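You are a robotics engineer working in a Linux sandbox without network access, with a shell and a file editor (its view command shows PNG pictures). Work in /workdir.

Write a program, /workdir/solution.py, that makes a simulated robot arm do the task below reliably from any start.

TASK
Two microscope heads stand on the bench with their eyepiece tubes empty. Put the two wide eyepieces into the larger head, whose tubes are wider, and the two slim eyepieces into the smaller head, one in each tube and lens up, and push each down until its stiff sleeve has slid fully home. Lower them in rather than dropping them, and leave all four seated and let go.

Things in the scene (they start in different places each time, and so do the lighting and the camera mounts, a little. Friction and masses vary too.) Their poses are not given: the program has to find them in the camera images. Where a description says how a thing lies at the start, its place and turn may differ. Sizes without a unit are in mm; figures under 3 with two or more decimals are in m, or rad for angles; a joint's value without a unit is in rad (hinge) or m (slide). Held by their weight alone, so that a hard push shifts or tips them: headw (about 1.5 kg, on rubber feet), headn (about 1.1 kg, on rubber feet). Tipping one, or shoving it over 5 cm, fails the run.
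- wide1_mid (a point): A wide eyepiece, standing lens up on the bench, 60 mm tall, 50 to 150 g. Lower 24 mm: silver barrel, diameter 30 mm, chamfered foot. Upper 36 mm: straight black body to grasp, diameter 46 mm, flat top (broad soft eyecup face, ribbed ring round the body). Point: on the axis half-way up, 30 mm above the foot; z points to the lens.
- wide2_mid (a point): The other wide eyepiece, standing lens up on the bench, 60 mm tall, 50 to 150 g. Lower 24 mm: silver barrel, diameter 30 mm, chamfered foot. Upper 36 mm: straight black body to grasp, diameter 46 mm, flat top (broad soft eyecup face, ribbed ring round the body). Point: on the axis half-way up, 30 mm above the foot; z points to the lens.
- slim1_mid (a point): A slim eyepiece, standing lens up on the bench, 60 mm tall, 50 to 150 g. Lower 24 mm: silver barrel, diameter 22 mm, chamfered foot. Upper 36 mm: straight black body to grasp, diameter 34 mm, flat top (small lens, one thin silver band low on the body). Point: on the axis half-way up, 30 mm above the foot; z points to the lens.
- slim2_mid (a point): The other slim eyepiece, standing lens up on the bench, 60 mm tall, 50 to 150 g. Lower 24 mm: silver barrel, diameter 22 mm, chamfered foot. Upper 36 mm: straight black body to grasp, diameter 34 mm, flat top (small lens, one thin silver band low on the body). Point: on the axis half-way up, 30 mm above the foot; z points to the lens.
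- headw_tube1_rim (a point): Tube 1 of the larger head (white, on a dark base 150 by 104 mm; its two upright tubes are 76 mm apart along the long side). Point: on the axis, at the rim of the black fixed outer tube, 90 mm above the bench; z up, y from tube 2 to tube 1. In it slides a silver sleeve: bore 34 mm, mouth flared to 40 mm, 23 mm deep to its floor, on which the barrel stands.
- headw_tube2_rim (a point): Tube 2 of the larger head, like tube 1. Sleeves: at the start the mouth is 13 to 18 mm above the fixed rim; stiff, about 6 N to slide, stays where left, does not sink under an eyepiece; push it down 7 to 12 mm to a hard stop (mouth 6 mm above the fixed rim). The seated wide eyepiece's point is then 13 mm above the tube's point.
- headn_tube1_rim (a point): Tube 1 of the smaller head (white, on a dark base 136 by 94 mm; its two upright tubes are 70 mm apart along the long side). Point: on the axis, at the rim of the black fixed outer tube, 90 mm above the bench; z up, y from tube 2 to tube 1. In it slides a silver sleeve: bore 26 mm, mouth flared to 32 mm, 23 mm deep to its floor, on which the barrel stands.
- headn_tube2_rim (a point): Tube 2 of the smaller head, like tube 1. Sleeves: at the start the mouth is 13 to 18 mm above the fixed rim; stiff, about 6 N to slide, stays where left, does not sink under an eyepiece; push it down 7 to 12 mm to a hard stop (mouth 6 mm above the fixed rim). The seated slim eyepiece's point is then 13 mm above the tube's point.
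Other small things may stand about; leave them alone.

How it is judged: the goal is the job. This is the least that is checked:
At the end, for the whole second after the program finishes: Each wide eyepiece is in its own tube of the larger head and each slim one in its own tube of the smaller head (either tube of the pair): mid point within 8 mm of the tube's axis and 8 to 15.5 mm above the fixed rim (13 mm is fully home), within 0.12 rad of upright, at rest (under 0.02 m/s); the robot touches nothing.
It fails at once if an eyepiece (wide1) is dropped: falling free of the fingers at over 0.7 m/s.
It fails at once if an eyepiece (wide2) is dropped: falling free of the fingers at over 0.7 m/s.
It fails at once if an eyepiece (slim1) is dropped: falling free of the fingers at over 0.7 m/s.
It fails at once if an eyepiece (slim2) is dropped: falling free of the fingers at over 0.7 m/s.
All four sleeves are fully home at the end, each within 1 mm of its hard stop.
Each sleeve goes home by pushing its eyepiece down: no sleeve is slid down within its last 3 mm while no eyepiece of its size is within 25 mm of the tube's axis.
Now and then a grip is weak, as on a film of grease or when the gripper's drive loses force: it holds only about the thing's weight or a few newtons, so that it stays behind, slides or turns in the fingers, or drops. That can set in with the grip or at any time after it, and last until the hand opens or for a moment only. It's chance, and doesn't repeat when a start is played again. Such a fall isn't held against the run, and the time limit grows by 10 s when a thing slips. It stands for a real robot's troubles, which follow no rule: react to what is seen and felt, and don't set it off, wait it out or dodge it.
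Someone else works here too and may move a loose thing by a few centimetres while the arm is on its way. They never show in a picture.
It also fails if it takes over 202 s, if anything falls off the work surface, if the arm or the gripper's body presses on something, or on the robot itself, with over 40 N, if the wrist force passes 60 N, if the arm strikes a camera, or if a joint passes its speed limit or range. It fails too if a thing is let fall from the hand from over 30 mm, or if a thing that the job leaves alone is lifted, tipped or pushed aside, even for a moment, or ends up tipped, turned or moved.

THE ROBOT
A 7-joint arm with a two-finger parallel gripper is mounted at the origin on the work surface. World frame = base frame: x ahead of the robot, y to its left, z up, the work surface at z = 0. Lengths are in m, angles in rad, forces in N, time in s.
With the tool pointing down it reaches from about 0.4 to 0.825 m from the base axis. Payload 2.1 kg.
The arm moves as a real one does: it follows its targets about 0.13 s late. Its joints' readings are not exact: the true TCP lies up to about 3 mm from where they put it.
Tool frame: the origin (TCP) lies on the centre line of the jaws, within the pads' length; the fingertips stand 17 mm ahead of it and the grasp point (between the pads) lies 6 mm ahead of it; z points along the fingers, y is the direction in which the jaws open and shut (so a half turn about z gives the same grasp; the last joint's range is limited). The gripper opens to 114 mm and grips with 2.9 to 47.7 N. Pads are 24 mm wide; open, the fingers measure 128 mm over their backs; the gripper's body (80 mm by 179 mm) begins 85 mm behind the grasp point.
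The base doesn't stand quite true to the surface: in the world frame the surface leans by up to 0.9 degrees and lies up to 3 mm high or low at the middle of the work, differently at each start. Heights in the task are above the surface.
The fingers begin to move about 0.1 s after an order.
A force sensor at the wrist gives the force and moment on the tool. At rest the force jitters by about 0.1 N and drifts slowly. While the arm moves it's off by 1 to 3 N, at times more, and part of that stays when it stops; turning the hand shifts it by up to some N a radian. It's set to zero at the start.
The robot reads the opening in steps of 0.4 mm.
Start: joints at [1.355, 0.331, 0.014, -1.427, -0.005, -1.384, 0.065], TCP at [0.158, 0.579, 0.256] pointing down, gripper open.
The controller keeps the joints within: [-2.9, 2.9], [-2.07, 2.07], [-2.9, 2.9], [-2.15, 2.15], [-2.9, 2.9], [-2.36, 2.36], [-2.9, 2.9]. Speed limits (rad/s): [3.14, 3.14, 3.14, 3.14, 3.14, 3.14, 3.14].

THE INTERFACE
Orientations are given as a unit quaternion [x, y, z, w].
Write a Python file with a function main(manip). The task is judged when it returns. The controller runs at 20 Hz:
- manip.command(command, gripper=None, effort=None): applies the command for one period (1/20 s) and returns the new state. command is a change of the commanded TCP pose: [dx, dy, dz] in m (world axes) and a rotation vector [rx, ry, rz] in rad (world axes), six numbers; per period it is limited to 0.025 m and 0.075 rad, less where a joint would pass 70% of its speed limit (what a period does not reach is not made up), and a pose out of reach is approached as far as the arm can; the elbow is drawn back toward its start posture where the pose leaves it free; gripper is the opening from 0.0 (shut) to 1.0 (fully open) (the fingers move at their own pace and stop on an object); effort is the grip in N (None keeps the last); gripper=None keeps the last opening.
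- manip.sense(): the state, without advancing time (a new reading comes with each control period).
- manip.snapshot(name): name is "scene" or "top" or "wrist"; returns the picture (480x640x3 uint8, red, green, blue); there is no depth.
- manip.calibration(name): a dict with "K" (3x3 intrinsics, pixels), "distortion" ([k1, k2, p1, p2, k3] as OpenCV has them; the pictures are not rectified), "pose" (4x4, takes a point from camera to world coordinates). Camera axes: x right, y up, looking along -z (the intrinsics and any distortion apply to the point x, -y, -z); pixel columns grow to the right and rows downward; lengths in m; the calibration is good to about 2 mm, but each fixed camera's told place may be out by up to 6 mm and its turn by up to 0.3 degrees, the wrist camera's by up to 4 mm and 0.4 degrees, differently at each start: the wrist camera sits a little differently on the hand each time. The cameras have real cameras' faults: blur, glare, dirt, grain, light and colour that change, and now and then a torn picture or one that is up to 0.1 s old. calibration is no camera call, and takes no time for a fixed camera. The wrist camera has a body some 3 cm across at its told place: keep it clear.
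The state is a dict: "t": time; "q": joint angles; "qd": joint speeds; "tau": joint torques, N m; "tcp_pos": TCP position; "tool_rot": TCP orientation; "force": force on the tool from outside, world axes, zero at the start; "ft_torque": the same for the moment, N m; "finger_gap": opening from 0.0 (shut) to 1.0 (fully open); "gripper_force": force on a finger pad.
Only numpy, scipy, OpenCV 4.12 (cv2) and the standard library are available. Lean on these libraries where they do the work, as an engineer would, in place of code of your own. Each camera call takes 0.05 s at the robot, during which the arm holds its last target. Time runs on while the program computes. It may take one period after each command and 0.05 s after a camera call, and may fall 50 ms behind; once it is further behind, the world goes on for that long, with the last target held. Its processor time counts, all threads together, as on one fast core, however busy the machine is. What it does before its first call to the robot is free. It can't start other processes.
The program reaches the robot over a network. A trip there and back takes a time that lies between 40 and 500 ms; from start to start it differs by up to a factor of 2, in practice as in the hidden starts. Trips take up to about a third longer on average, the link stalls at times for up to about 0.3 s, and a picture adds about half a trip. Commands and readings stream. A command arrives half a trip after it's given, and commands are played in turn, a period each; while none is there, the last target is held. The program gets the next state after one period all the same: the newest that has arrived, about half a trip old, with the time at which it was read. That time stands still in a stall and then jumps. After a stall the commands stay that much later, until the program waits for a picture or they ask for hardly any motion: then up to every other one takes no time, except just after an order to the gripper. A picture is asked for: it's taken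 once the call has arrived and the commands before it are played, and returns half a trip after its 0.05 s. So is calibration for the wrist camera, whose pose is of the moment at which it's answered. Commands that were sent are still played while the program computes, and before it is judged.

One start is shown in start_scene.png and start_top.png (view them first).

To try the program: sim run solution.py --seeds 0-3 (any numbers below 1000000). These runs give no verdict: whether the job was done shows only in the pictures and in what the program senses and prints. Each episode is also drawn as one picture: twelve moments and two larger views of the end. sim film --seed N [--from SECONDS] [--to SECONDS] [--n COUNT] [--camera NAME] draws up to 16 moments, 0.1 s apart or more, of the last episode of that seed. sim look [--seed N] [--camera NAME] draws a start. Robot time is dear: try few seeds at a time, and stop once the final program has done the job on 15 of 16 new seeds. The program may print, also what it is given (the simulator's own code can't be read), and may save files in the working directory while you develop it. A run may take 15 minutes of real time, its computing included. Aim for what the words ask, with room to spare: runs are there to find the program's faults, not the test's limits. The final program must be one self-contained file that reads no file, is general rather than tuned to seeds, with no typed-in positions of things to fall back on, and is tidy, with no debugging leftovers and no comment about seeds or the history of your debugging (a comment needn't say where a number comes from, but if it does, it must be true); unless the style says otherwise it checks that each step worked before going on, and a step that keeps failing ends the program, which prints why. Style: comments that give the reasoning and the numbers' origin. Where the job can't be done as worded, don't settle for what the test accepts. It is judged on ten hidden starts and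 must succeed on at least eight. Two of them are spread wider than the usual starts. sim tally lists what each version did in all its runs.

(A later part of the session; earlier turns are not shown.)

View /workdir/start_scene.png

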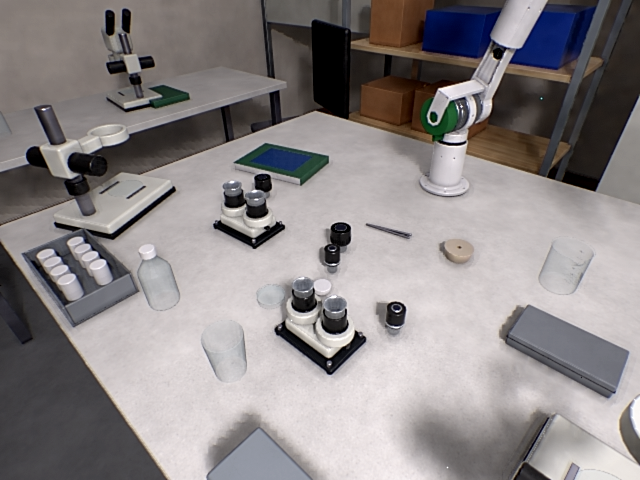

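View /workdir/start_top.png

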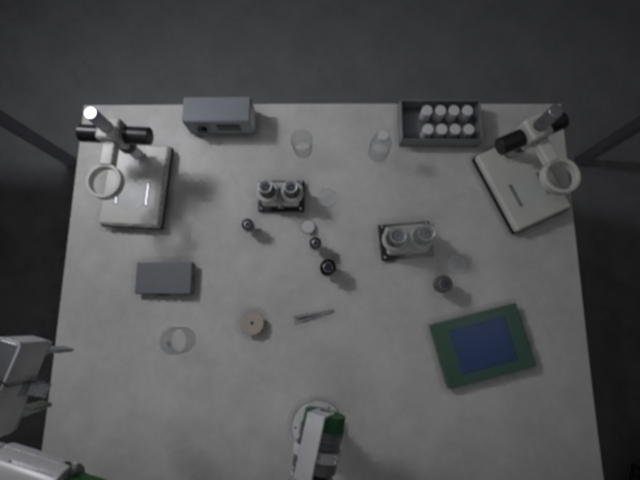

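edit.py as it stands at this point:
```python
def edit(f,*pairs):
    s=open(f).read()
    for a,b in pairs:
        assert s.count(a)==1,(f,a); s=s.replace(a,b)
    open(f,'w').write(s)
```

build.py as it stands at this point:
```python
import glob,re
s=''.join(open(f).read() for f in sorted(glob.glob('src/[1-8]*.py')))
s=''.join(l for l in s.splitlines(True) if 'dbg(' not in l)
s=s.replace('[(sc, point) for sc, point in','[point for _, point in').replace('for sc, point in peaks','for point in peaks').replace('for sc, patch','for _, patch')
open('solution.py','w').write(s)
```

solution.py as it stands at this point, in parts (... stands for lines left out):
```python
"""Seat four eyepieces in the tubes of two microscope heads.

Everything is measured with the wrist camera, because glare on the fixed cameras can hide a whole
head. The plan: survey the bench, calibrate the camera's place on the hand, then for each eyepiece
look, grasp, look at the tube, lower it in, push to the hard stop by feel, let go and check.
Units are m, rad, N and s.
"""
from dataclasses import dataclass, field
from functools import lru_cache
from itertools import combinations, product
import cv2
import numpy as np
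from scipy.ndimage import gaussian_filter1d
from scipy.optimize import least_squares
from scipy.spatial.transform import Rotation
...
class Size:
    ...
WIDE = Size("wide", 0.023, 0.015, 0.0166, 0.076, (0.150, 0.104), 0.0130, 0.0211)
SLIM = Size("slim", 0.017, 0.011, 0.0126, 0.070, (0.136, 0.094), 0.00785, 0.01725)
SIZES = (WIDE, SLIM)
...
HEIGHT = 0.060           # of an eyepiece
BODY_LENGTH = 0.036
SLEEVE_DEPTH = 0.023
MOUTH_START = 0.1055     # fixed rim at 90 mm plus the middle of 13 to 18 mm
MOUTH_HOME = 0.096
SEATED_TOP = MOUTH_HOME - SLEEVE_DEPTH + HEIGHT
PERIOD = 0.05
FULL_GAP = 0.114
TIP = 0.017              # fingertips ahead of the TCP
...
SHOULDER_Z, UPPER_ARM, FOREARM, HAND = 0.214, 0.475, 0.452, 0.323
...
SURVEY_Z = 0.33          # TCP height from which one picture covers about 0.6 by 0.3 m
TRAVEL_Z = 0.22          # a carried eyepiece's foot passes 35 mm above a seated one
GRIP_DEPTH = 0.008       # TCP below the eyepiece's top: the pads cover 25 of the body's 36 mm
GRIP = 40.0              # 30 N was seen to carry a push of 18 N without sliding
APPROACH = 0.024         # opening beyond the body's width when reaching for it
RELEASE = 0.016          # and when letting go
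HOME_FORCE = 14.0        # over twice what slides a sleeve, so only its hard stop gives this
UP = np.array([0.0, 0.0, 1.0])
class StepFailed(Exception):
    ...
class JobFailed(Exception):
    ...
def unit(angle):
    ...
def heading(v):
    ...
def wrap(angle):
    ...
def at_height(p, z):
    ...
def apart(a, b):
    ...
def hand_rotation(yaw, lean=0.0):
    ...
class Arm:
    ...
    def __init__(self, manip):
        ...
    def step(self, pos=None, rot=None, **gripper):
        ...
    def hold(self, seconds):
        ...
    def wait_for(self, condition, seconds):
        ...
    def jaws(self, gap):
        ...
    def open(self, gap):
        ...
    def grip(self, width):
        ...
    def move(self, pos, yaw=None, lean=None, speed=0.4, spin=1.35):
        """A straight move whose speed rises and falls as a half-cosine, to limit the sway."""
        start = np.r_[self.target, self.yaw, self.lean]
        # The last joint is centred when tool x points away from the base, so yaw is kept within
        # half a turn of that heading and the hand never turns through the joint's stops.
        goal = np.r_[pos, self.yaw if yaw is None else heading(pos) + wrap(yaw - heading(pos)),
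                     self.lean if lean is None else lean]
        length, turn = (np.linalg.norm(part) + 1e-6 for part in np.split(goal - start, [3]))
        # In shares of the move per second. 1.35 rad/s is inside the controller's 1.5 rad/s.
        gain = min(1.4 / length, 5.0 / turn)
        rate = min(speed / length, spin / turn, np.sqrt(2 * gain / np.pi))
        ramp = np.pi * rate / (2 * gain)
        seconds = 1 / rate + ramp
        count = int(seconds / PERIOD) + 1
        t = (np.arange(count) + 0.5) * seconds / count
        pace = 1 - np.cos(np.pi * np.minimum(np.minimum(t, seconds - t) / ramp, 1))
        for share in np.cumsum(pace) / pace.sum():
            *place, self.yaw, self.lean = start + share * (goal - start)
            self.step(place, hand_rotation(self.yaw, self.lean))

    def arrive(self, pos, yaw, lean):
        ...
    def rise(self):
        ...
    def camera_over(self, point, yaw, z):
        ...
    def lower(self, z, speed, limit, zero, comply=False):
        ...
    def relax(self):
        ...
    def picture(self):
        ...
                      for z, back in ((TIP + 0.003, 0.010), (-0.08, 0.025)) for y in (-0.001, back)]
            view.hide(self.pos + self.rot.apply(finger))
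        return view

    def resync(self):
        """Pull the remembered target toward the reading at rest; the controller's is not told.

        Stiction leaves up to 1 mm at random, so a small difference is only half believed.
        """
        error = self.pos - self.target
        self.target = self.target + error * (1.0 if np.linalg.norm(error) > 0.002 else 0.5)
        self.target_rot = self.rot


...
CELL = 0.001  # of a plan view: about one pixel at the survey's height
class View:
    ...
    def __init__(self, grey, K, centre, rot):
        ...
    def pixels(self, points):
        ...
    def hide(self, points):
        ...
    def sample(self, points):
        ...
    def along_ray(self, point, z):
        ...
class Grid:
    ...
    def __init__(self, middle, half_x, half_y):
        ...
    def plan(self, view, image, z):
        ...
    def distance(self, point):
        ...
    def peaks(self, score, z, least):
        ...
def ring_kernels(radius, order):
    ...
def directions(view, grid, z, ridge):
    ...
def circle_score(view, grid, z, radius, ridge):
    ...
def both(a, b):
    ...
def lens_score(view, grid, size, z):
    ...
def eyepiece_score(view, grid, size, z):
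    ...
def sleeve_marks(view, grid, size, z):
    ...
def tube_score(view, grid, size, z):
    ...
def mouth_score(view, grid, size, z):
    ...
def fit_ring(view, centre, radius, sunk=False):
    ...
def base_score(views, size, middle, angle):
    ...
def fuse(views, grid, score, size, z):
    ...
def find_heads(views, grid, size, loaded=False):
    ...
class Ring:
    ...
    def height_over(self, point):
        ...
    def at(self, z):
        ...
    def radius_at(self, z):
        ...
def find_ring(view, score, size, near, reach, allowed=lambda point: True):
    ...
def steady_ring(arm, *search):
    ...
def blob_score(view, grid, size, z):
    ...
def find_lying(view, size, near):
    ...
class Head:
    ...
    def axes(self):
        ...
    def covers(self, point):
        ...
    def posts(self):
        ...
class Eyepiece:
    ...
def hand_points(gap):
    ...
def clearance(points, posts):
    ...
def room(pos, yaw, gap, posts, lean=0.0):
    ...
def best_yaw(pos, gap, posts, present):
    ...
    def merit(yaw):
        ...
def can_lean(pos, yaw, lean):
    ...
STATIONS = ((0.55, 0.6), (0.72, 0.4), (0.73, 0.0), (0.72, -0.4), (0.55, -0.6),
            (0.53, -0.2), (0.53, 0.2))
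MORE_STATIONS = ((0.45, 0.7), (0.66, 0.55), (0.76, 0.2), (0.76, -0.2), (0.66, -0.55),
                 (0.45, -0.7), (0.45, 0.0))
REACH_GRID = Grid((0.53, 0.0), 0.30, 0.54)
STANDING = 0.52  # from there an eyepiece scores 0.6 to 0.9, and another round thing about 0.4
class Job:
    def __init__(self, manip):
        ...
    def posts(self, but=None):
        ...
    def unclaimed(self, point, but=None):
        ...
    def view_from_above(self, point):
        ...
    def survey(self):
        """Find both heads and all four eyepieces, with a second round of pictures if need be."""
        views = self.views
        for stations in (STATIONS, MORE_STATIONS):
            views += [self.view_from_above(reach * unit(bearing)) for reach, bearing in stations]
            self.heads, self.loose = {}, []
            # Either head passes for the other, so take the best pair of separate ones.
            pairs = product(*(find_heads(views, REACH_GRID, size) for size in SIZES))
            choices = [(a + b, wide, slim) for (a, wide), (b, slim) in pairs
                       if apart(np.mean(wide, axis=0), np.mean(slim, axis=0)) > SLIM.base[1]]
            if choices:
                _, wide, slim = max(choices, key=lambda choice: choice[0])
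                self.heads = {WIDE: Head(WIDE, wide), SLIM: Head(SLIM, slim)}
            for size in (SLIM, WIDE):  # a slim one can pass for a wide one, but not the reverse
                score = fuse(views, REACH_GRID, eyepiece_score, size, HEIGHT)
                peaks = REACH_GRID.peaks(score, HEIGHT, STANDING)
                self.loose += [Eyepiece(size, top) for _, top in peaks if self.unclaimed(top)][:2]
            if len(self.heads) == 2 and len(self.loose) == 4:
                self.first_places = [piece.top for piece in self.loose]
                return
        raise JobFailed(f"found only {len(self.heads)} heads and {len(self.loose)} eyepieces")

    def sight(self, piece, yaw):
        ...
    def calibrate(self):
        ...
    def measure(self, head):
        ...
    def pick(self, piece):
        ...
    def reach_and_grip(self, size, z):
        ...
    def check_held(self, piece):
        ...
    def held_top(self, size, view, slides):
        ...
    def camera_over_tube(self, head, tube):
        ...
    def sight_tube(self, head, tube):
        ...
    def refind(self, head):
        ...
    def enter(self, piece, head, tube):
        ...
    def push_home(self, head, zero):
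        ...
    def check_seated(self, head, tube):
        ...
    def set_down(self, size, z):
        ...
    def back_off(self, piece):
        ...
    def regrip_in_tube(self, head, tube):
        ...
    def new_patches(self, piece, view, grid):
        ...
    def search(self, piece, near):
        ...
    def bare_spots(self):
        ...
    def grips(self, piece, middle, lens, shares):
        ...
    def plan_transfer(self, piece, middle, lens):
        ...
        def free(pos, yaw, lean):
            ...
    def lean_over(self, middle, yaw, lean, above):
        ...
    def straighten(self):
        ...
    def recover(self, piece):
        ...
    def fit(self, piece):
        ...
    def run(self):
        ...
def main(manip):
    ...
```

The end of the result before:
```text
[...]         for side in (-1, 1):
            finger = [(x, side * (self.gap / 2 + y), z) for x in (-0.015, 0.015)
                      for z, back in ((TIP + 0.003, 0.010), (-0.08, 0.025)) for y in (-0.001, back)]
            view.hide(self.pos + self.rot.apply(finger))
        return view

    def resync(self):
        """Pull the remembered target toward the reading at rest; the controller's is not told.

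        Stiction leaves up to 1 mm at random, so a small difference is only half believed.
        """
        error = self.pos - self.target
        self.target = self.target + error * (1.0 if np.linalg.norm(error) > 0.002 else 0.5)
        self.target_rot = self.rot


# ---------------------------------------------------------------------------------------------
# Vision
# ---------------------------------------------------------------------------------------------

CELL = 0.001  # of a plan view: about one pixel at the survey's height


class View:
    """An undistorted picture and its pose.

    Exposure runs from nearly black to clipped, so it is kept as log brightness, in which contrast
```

```bash
cd /workdir; python3 - <<'E'
from edit import edit
edit('src/1_head.py',('glare on the fixed cameras can hide a whole','glare on the top camera can wash out a whole'))
edit('src/2_arm.py',('Stiction leaves up to 1 mm at random','The arm stops up to 1 mm off at random'),('# In shares of the move per second. 1.35 rad/s is inside the controller\'s 1.5 rad/s.','# In shares of the move per second. 1.35 rad/s is inside the controller\'s 1.5 rad/s, and\n        # 1.4 m/s^2 adds only a seventh of an eyepiece\'s weight to the load on the grip.'))
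edit('src/6_job.py',('Either head passes for','Either head may pass for'),('a slim one can pass for a wide one, but not the reverse','a slim one nearly passes for a wide one, so it goes first'))
E
python3 build.py; sim run solution.py --seeds 100-107 | sed 's/peaks (.*limit)://' | grep -v printed
```

```text
seed 100: ran (117.02 s, 3.96 s of it while the program computed)
   {'wrist_N': 24.01, 'joint_speed': 0.57}
    All four eyepieces are seated.
seed 101: ran (127.38 s, 3.92 s of it while the program computed)
   {'wrist_N': 27.16, 'joint_speed': 0.54}
    All four eyepieces are seated.
seed 102: ran (131.68 s, 3.82 s of it while the program computed)
   {'wrist_N': 25.71, 'joint_speed': 0.5}; upsets: ['wide1 was moved 26 mm at 25.0 s']
    All four eyepieces are seated.
seed 103: ran (141.36 s, 4.54 s of it while the program computed)
   {'wrist_N': 35.13, 'joint_speed': 0.6}; upsets: ['wide1 was moved 18 mm at 60.6 s']
    At 69 s: a wide eyepiece slipped out of the fingers.
    All four eyepieces are seated.
seed 104: ran (122.32 s, 3.73 s of it while the program computed)
   {'wrist_N': 25.12, 'joint_speed': 0.54}
    At 78 s: a wide eyepiece slipped out of the fingers.
    All four eyepieces are seated.
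seed 105: ran (113.54 s, 4.43 s of it while the program computed)
   {'wrist_N': 32.99, 'joint_speed': 0.57}; upsets: ['wide1 was moved 29 mm at 28.4 s']
    All four eyepieces are seated.
seed 106: ran (114.07 s, 4.59 s of it while the program computed)
   {'wrist_N': 26.73, 'joint_speed': 0.53}
    All four eyepieces are seated.
seed 107: ran (112.19 s, 3.52 s of it while the program computed)
   {'wrist_N': 23.68, 'joint_speed': 0.61}
    All four eyepieces are seated.
seed 100 drawn, picture: /workdir/pics/film_50_100.png
seed 101 drawn, picture: /workdir/pics/film_50_101.png
seed 102 drawn, picture: /workdir/pics/film_50_102.png
seed 103 drawn, picture: /workdir/pics/film_50_103.png
seed 104 drawn, picture: /workdir/pics/film_50_104.png
seed 105 drawn, picture: /workdir/pics/film_50_105.png
seed 106 drawn, picture: /workdir/pics/film_50_106.png
seed 107 drawn, picture: /workdir/pics/film_50_107.png
8 run
```

```bash
cd /workdir; sim run solution.py --seeds 108-115 | sed 's/peaks (.*limit)://' | grep -v -e printed -e drawn; python3 - <<'E'
import cv2,glob,numpy as np
I=[]
for s in range(100,116):
    im=cv2.imread(sorted(glob.glob(f'pics/film_*_{s}.png'))[-1]); c=cv2.resize(im[490:650,940:1150],(480,366),interpolation=cv2.INTER_CUBIC); c=cv2.convertScaleAbs(c,alpha=190/np.percentile(c,70)); cv2.putText(c,str(s),(5,25),0,.9,(0,0,255),2); I.append(c)
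cv2.imwrite('m1.jpg',np.vstack([np.hstack(I[i:i+4]) for i in range(0,16,4)]))
E
```

View /workdir/m1.jpg

```text
seed 108: ran (124.54 s, 3.55 s of it while the program computed)
   {'wrist_N': 25.0, 'joint_speed': 0.58}; upsets: ['wide1 was moved 27 mm at 17.9 s']
    All four eyepieces are seated.
seed 109: ran (113.45 s, 2.78 s of it while the program computed)
   {'wrist_N': 25.85, 'joint_speed': 0.55}
    All four eyepieces are seated.
seed 110: ran (128.37 s, 3.21 s of it while the program computed)
   {'wrist_N': 29.09, 'joint_speed': 0.54}
    All four eyepieces are seated.
seed 111: ran (126.86 s, 3.17 s of it while the program computed)
   {'wrist_N': 30.28, 'joint_speed': 0.53}
    All four eyepieces are seated.
seed 112: ran (125.91 s, 3.91 s of it while the program computed)
   {'wrist_N': 21.68, 'joint_speed': 0.6}
    At 80 s: a slim eyepiece slipped out of the fingers.
    All four eyepieces are seated.
seed 113: ran (115.26 s, 4.77 s of it while the program computed)
   {'wrist_N': 28.09, 'joint_speed': 0.53}
    All four eyepieces are seated.
seed 114: ran (111.89 s, 5.12 s of it while the program computed)
   {'wrist_N': 27.73, 'joint_speed': 0.53}
    All four eyepieces are seated.
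seed 115: ran (123.41 s, 3.09 s of it while the program computed)
   {'wrist_N': 29.88, 'joint_speed': 0.51}
    All four eyepieces are seated.
8 run
```

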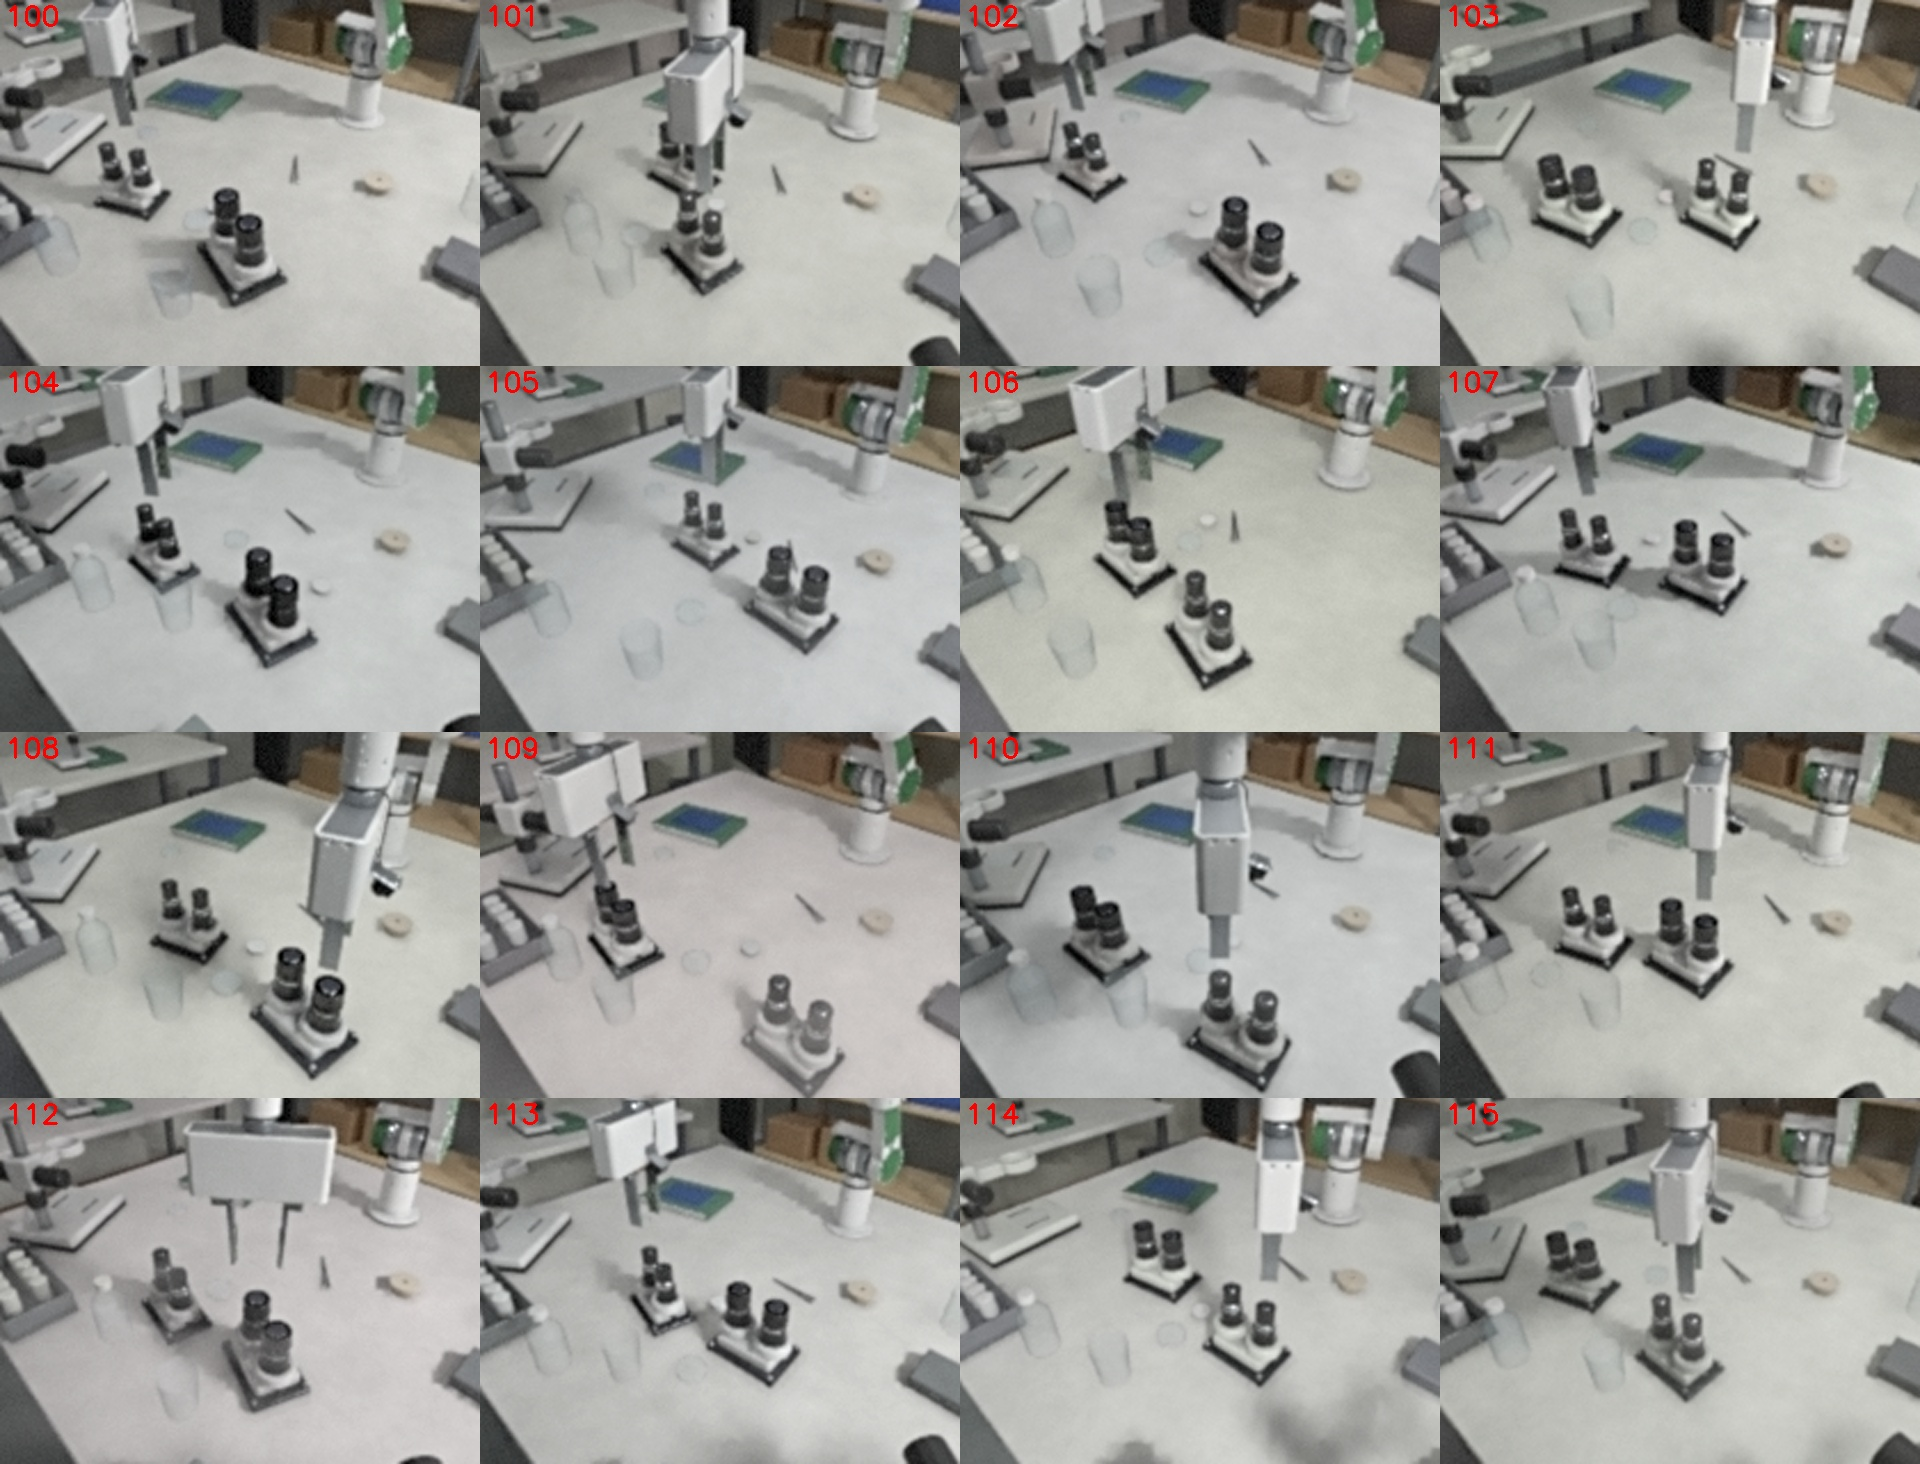

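```bash
cd /workdir; for a in "103 67.5 69.6" "104 76.5 78.6" "112 78.5 80.6"; do set -- $a; sim film --seed $1 --from $2 --to $3 --n 8 --camera scene; done | tee f.txt; python3 - <<'E'
import cv2,re,numpy as np
I=[cv2.imread(p) for p in re.findall(r'/workdir\S+png',open('f.txt').read())]
cv2.imwrite('m1.jpg',np.vstack([cv2.resize(i,(1600,i.shape[0]*1600//i.shape[1])) for i in I]))
E
sim tally | tail -8; grep -n -e 'open(' -e dbg -e pickle solution.py | grep -v -e 'arm.open' -e 'self.open' ; wc -l solution.py
```

View /workdir/m1.jpg

```text
picture: /workdir/pics/part_0_103.png
picture: /workdir/pics/part_1_104.png
picture: /workdir/pics/part_2_112.png
version 8, t.py: 2 runs, on seeds 0-1; peak wrist force 3 N, highest fall 3 mm, largest shift of a thing to be left alone 0 mm
version 9, t.py: 2 runs, on seeds 0-1; peak wrist force 4 N, highest fall 6 mm, largest shift of a thing to be left alone 0 mm
version 10, t.py: 2 runs, on seeds 3-4; peak wrist force 32 N, highest fall 119 mm, largest shift of a thing to be left alone 4 mm
version 11, t.py: 8 runs, on seeds 10-17; peak wrist force 28 N, highest fall 0 mm, largest shift of a thing to be left alone 0 mm
version 12, t.py: 2 runs, on seeds 3-4; peak wrist force 28 N, highest fall 7 mm, largest shift of a thing to be left alone 0 mm
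version 13, t.py: 2 runs, on seeds 5-6; peak wrist force 31 N, highest fall 111 mm, largest shift of a thing to be left alone 0 mm
version 14, t.py: 7 runs, on seeds 5,20-25; peak wrist force 28 N, highest fall 0 mm, largest shift of a thing to be left alone 0 mm
version 15, solution.py as it stands: 16 runs, on seeds 100-115; peak wrist force 35 N, highest fall 0 mm, largest shift of a thing to be left alone 0 mm
159:    def open(self, gap):
1161 solution.py
```

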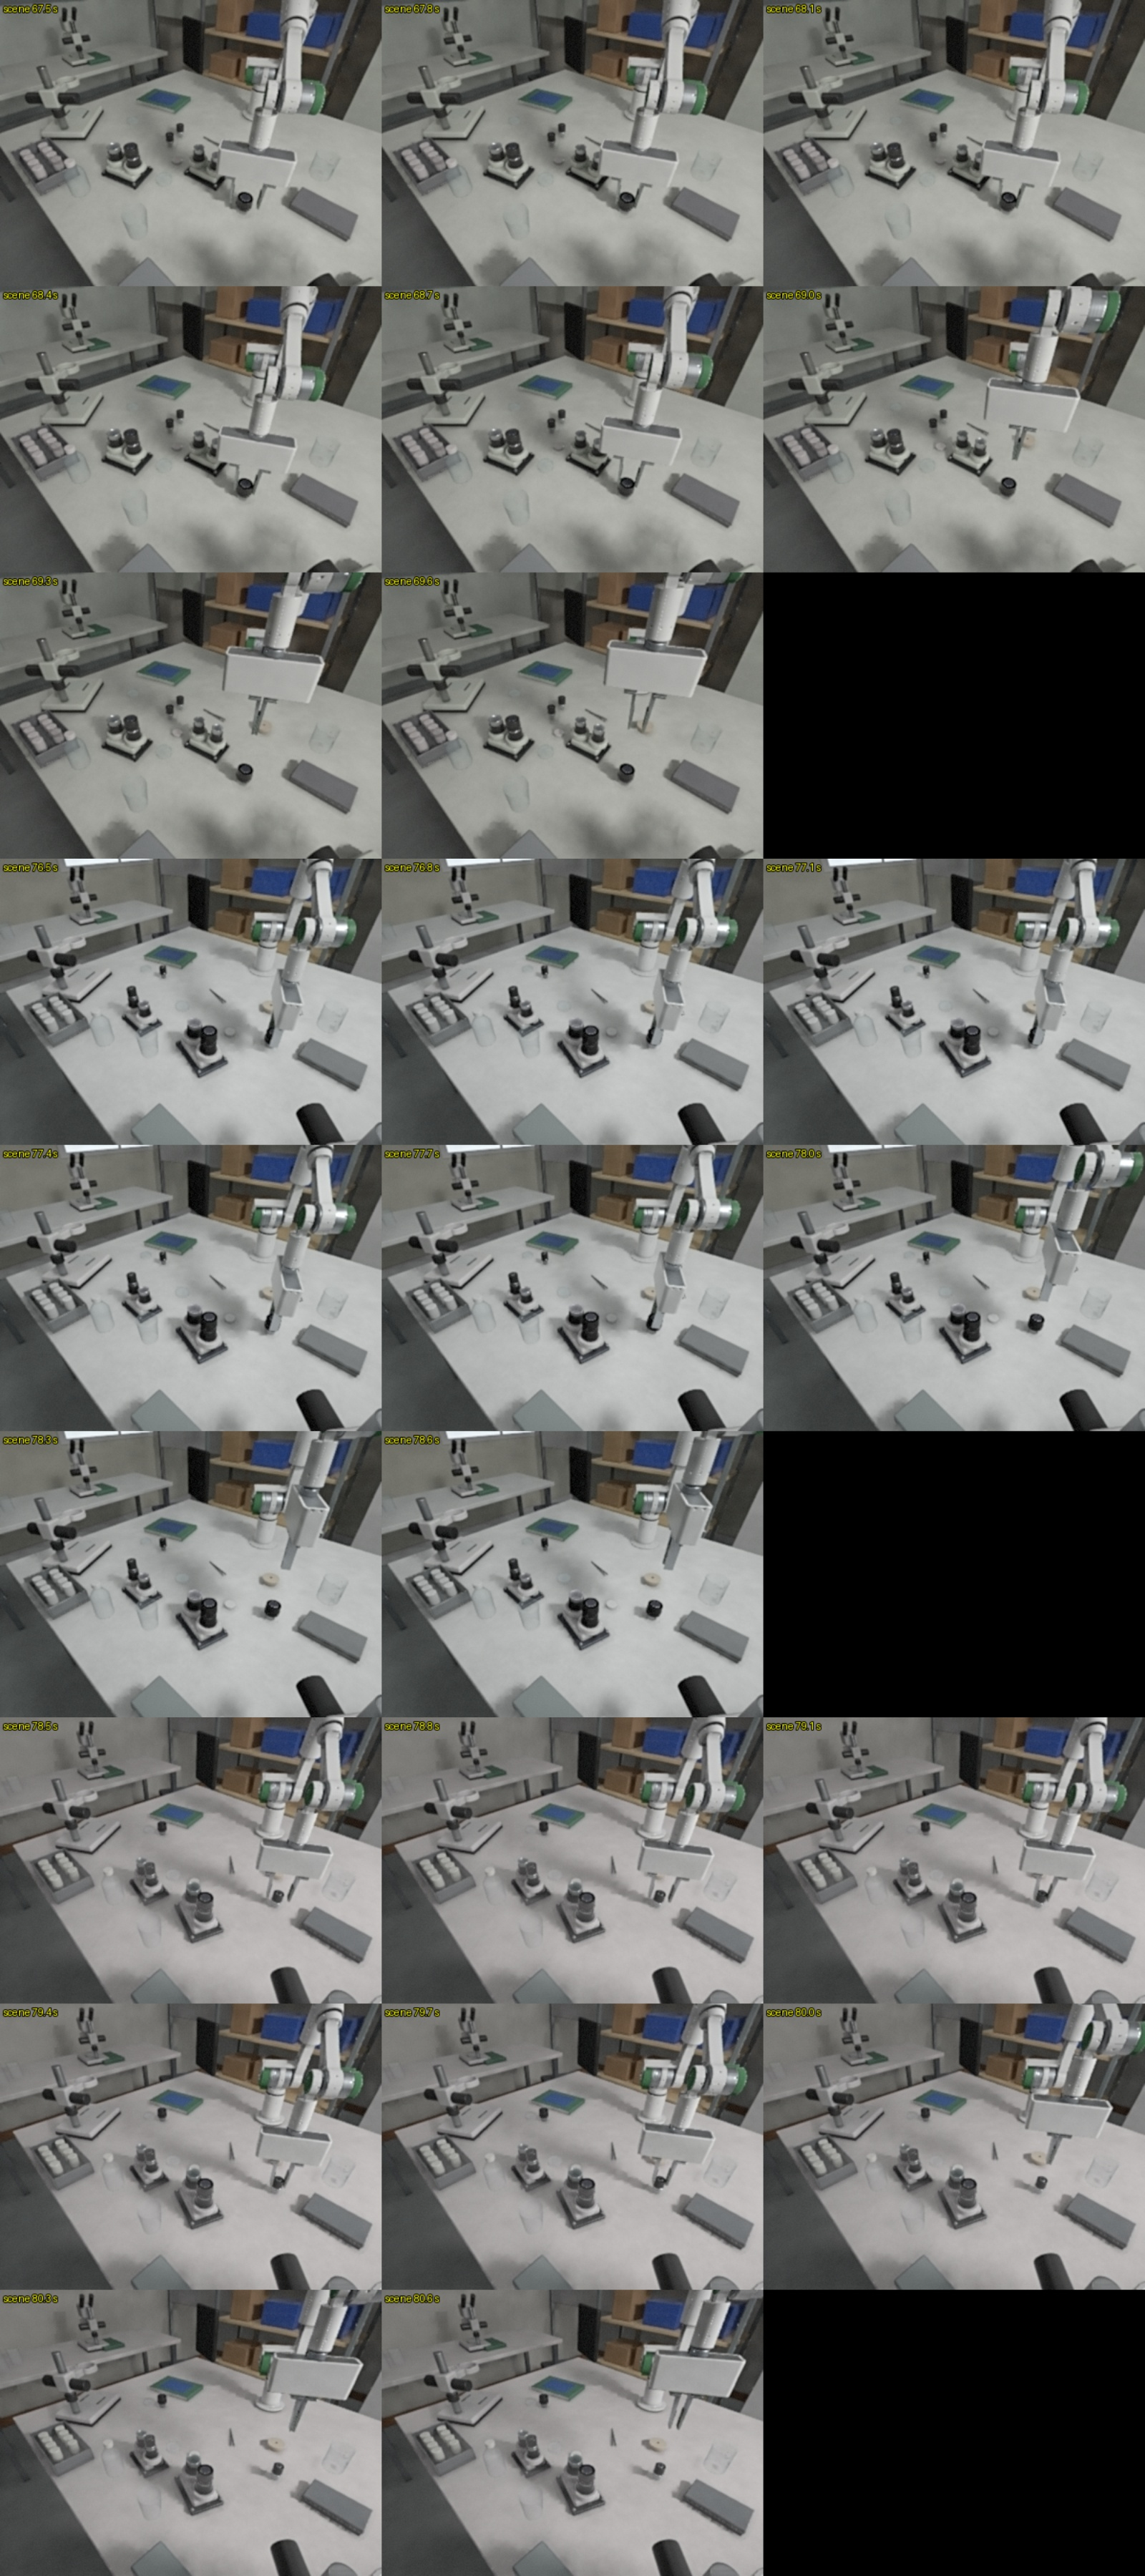

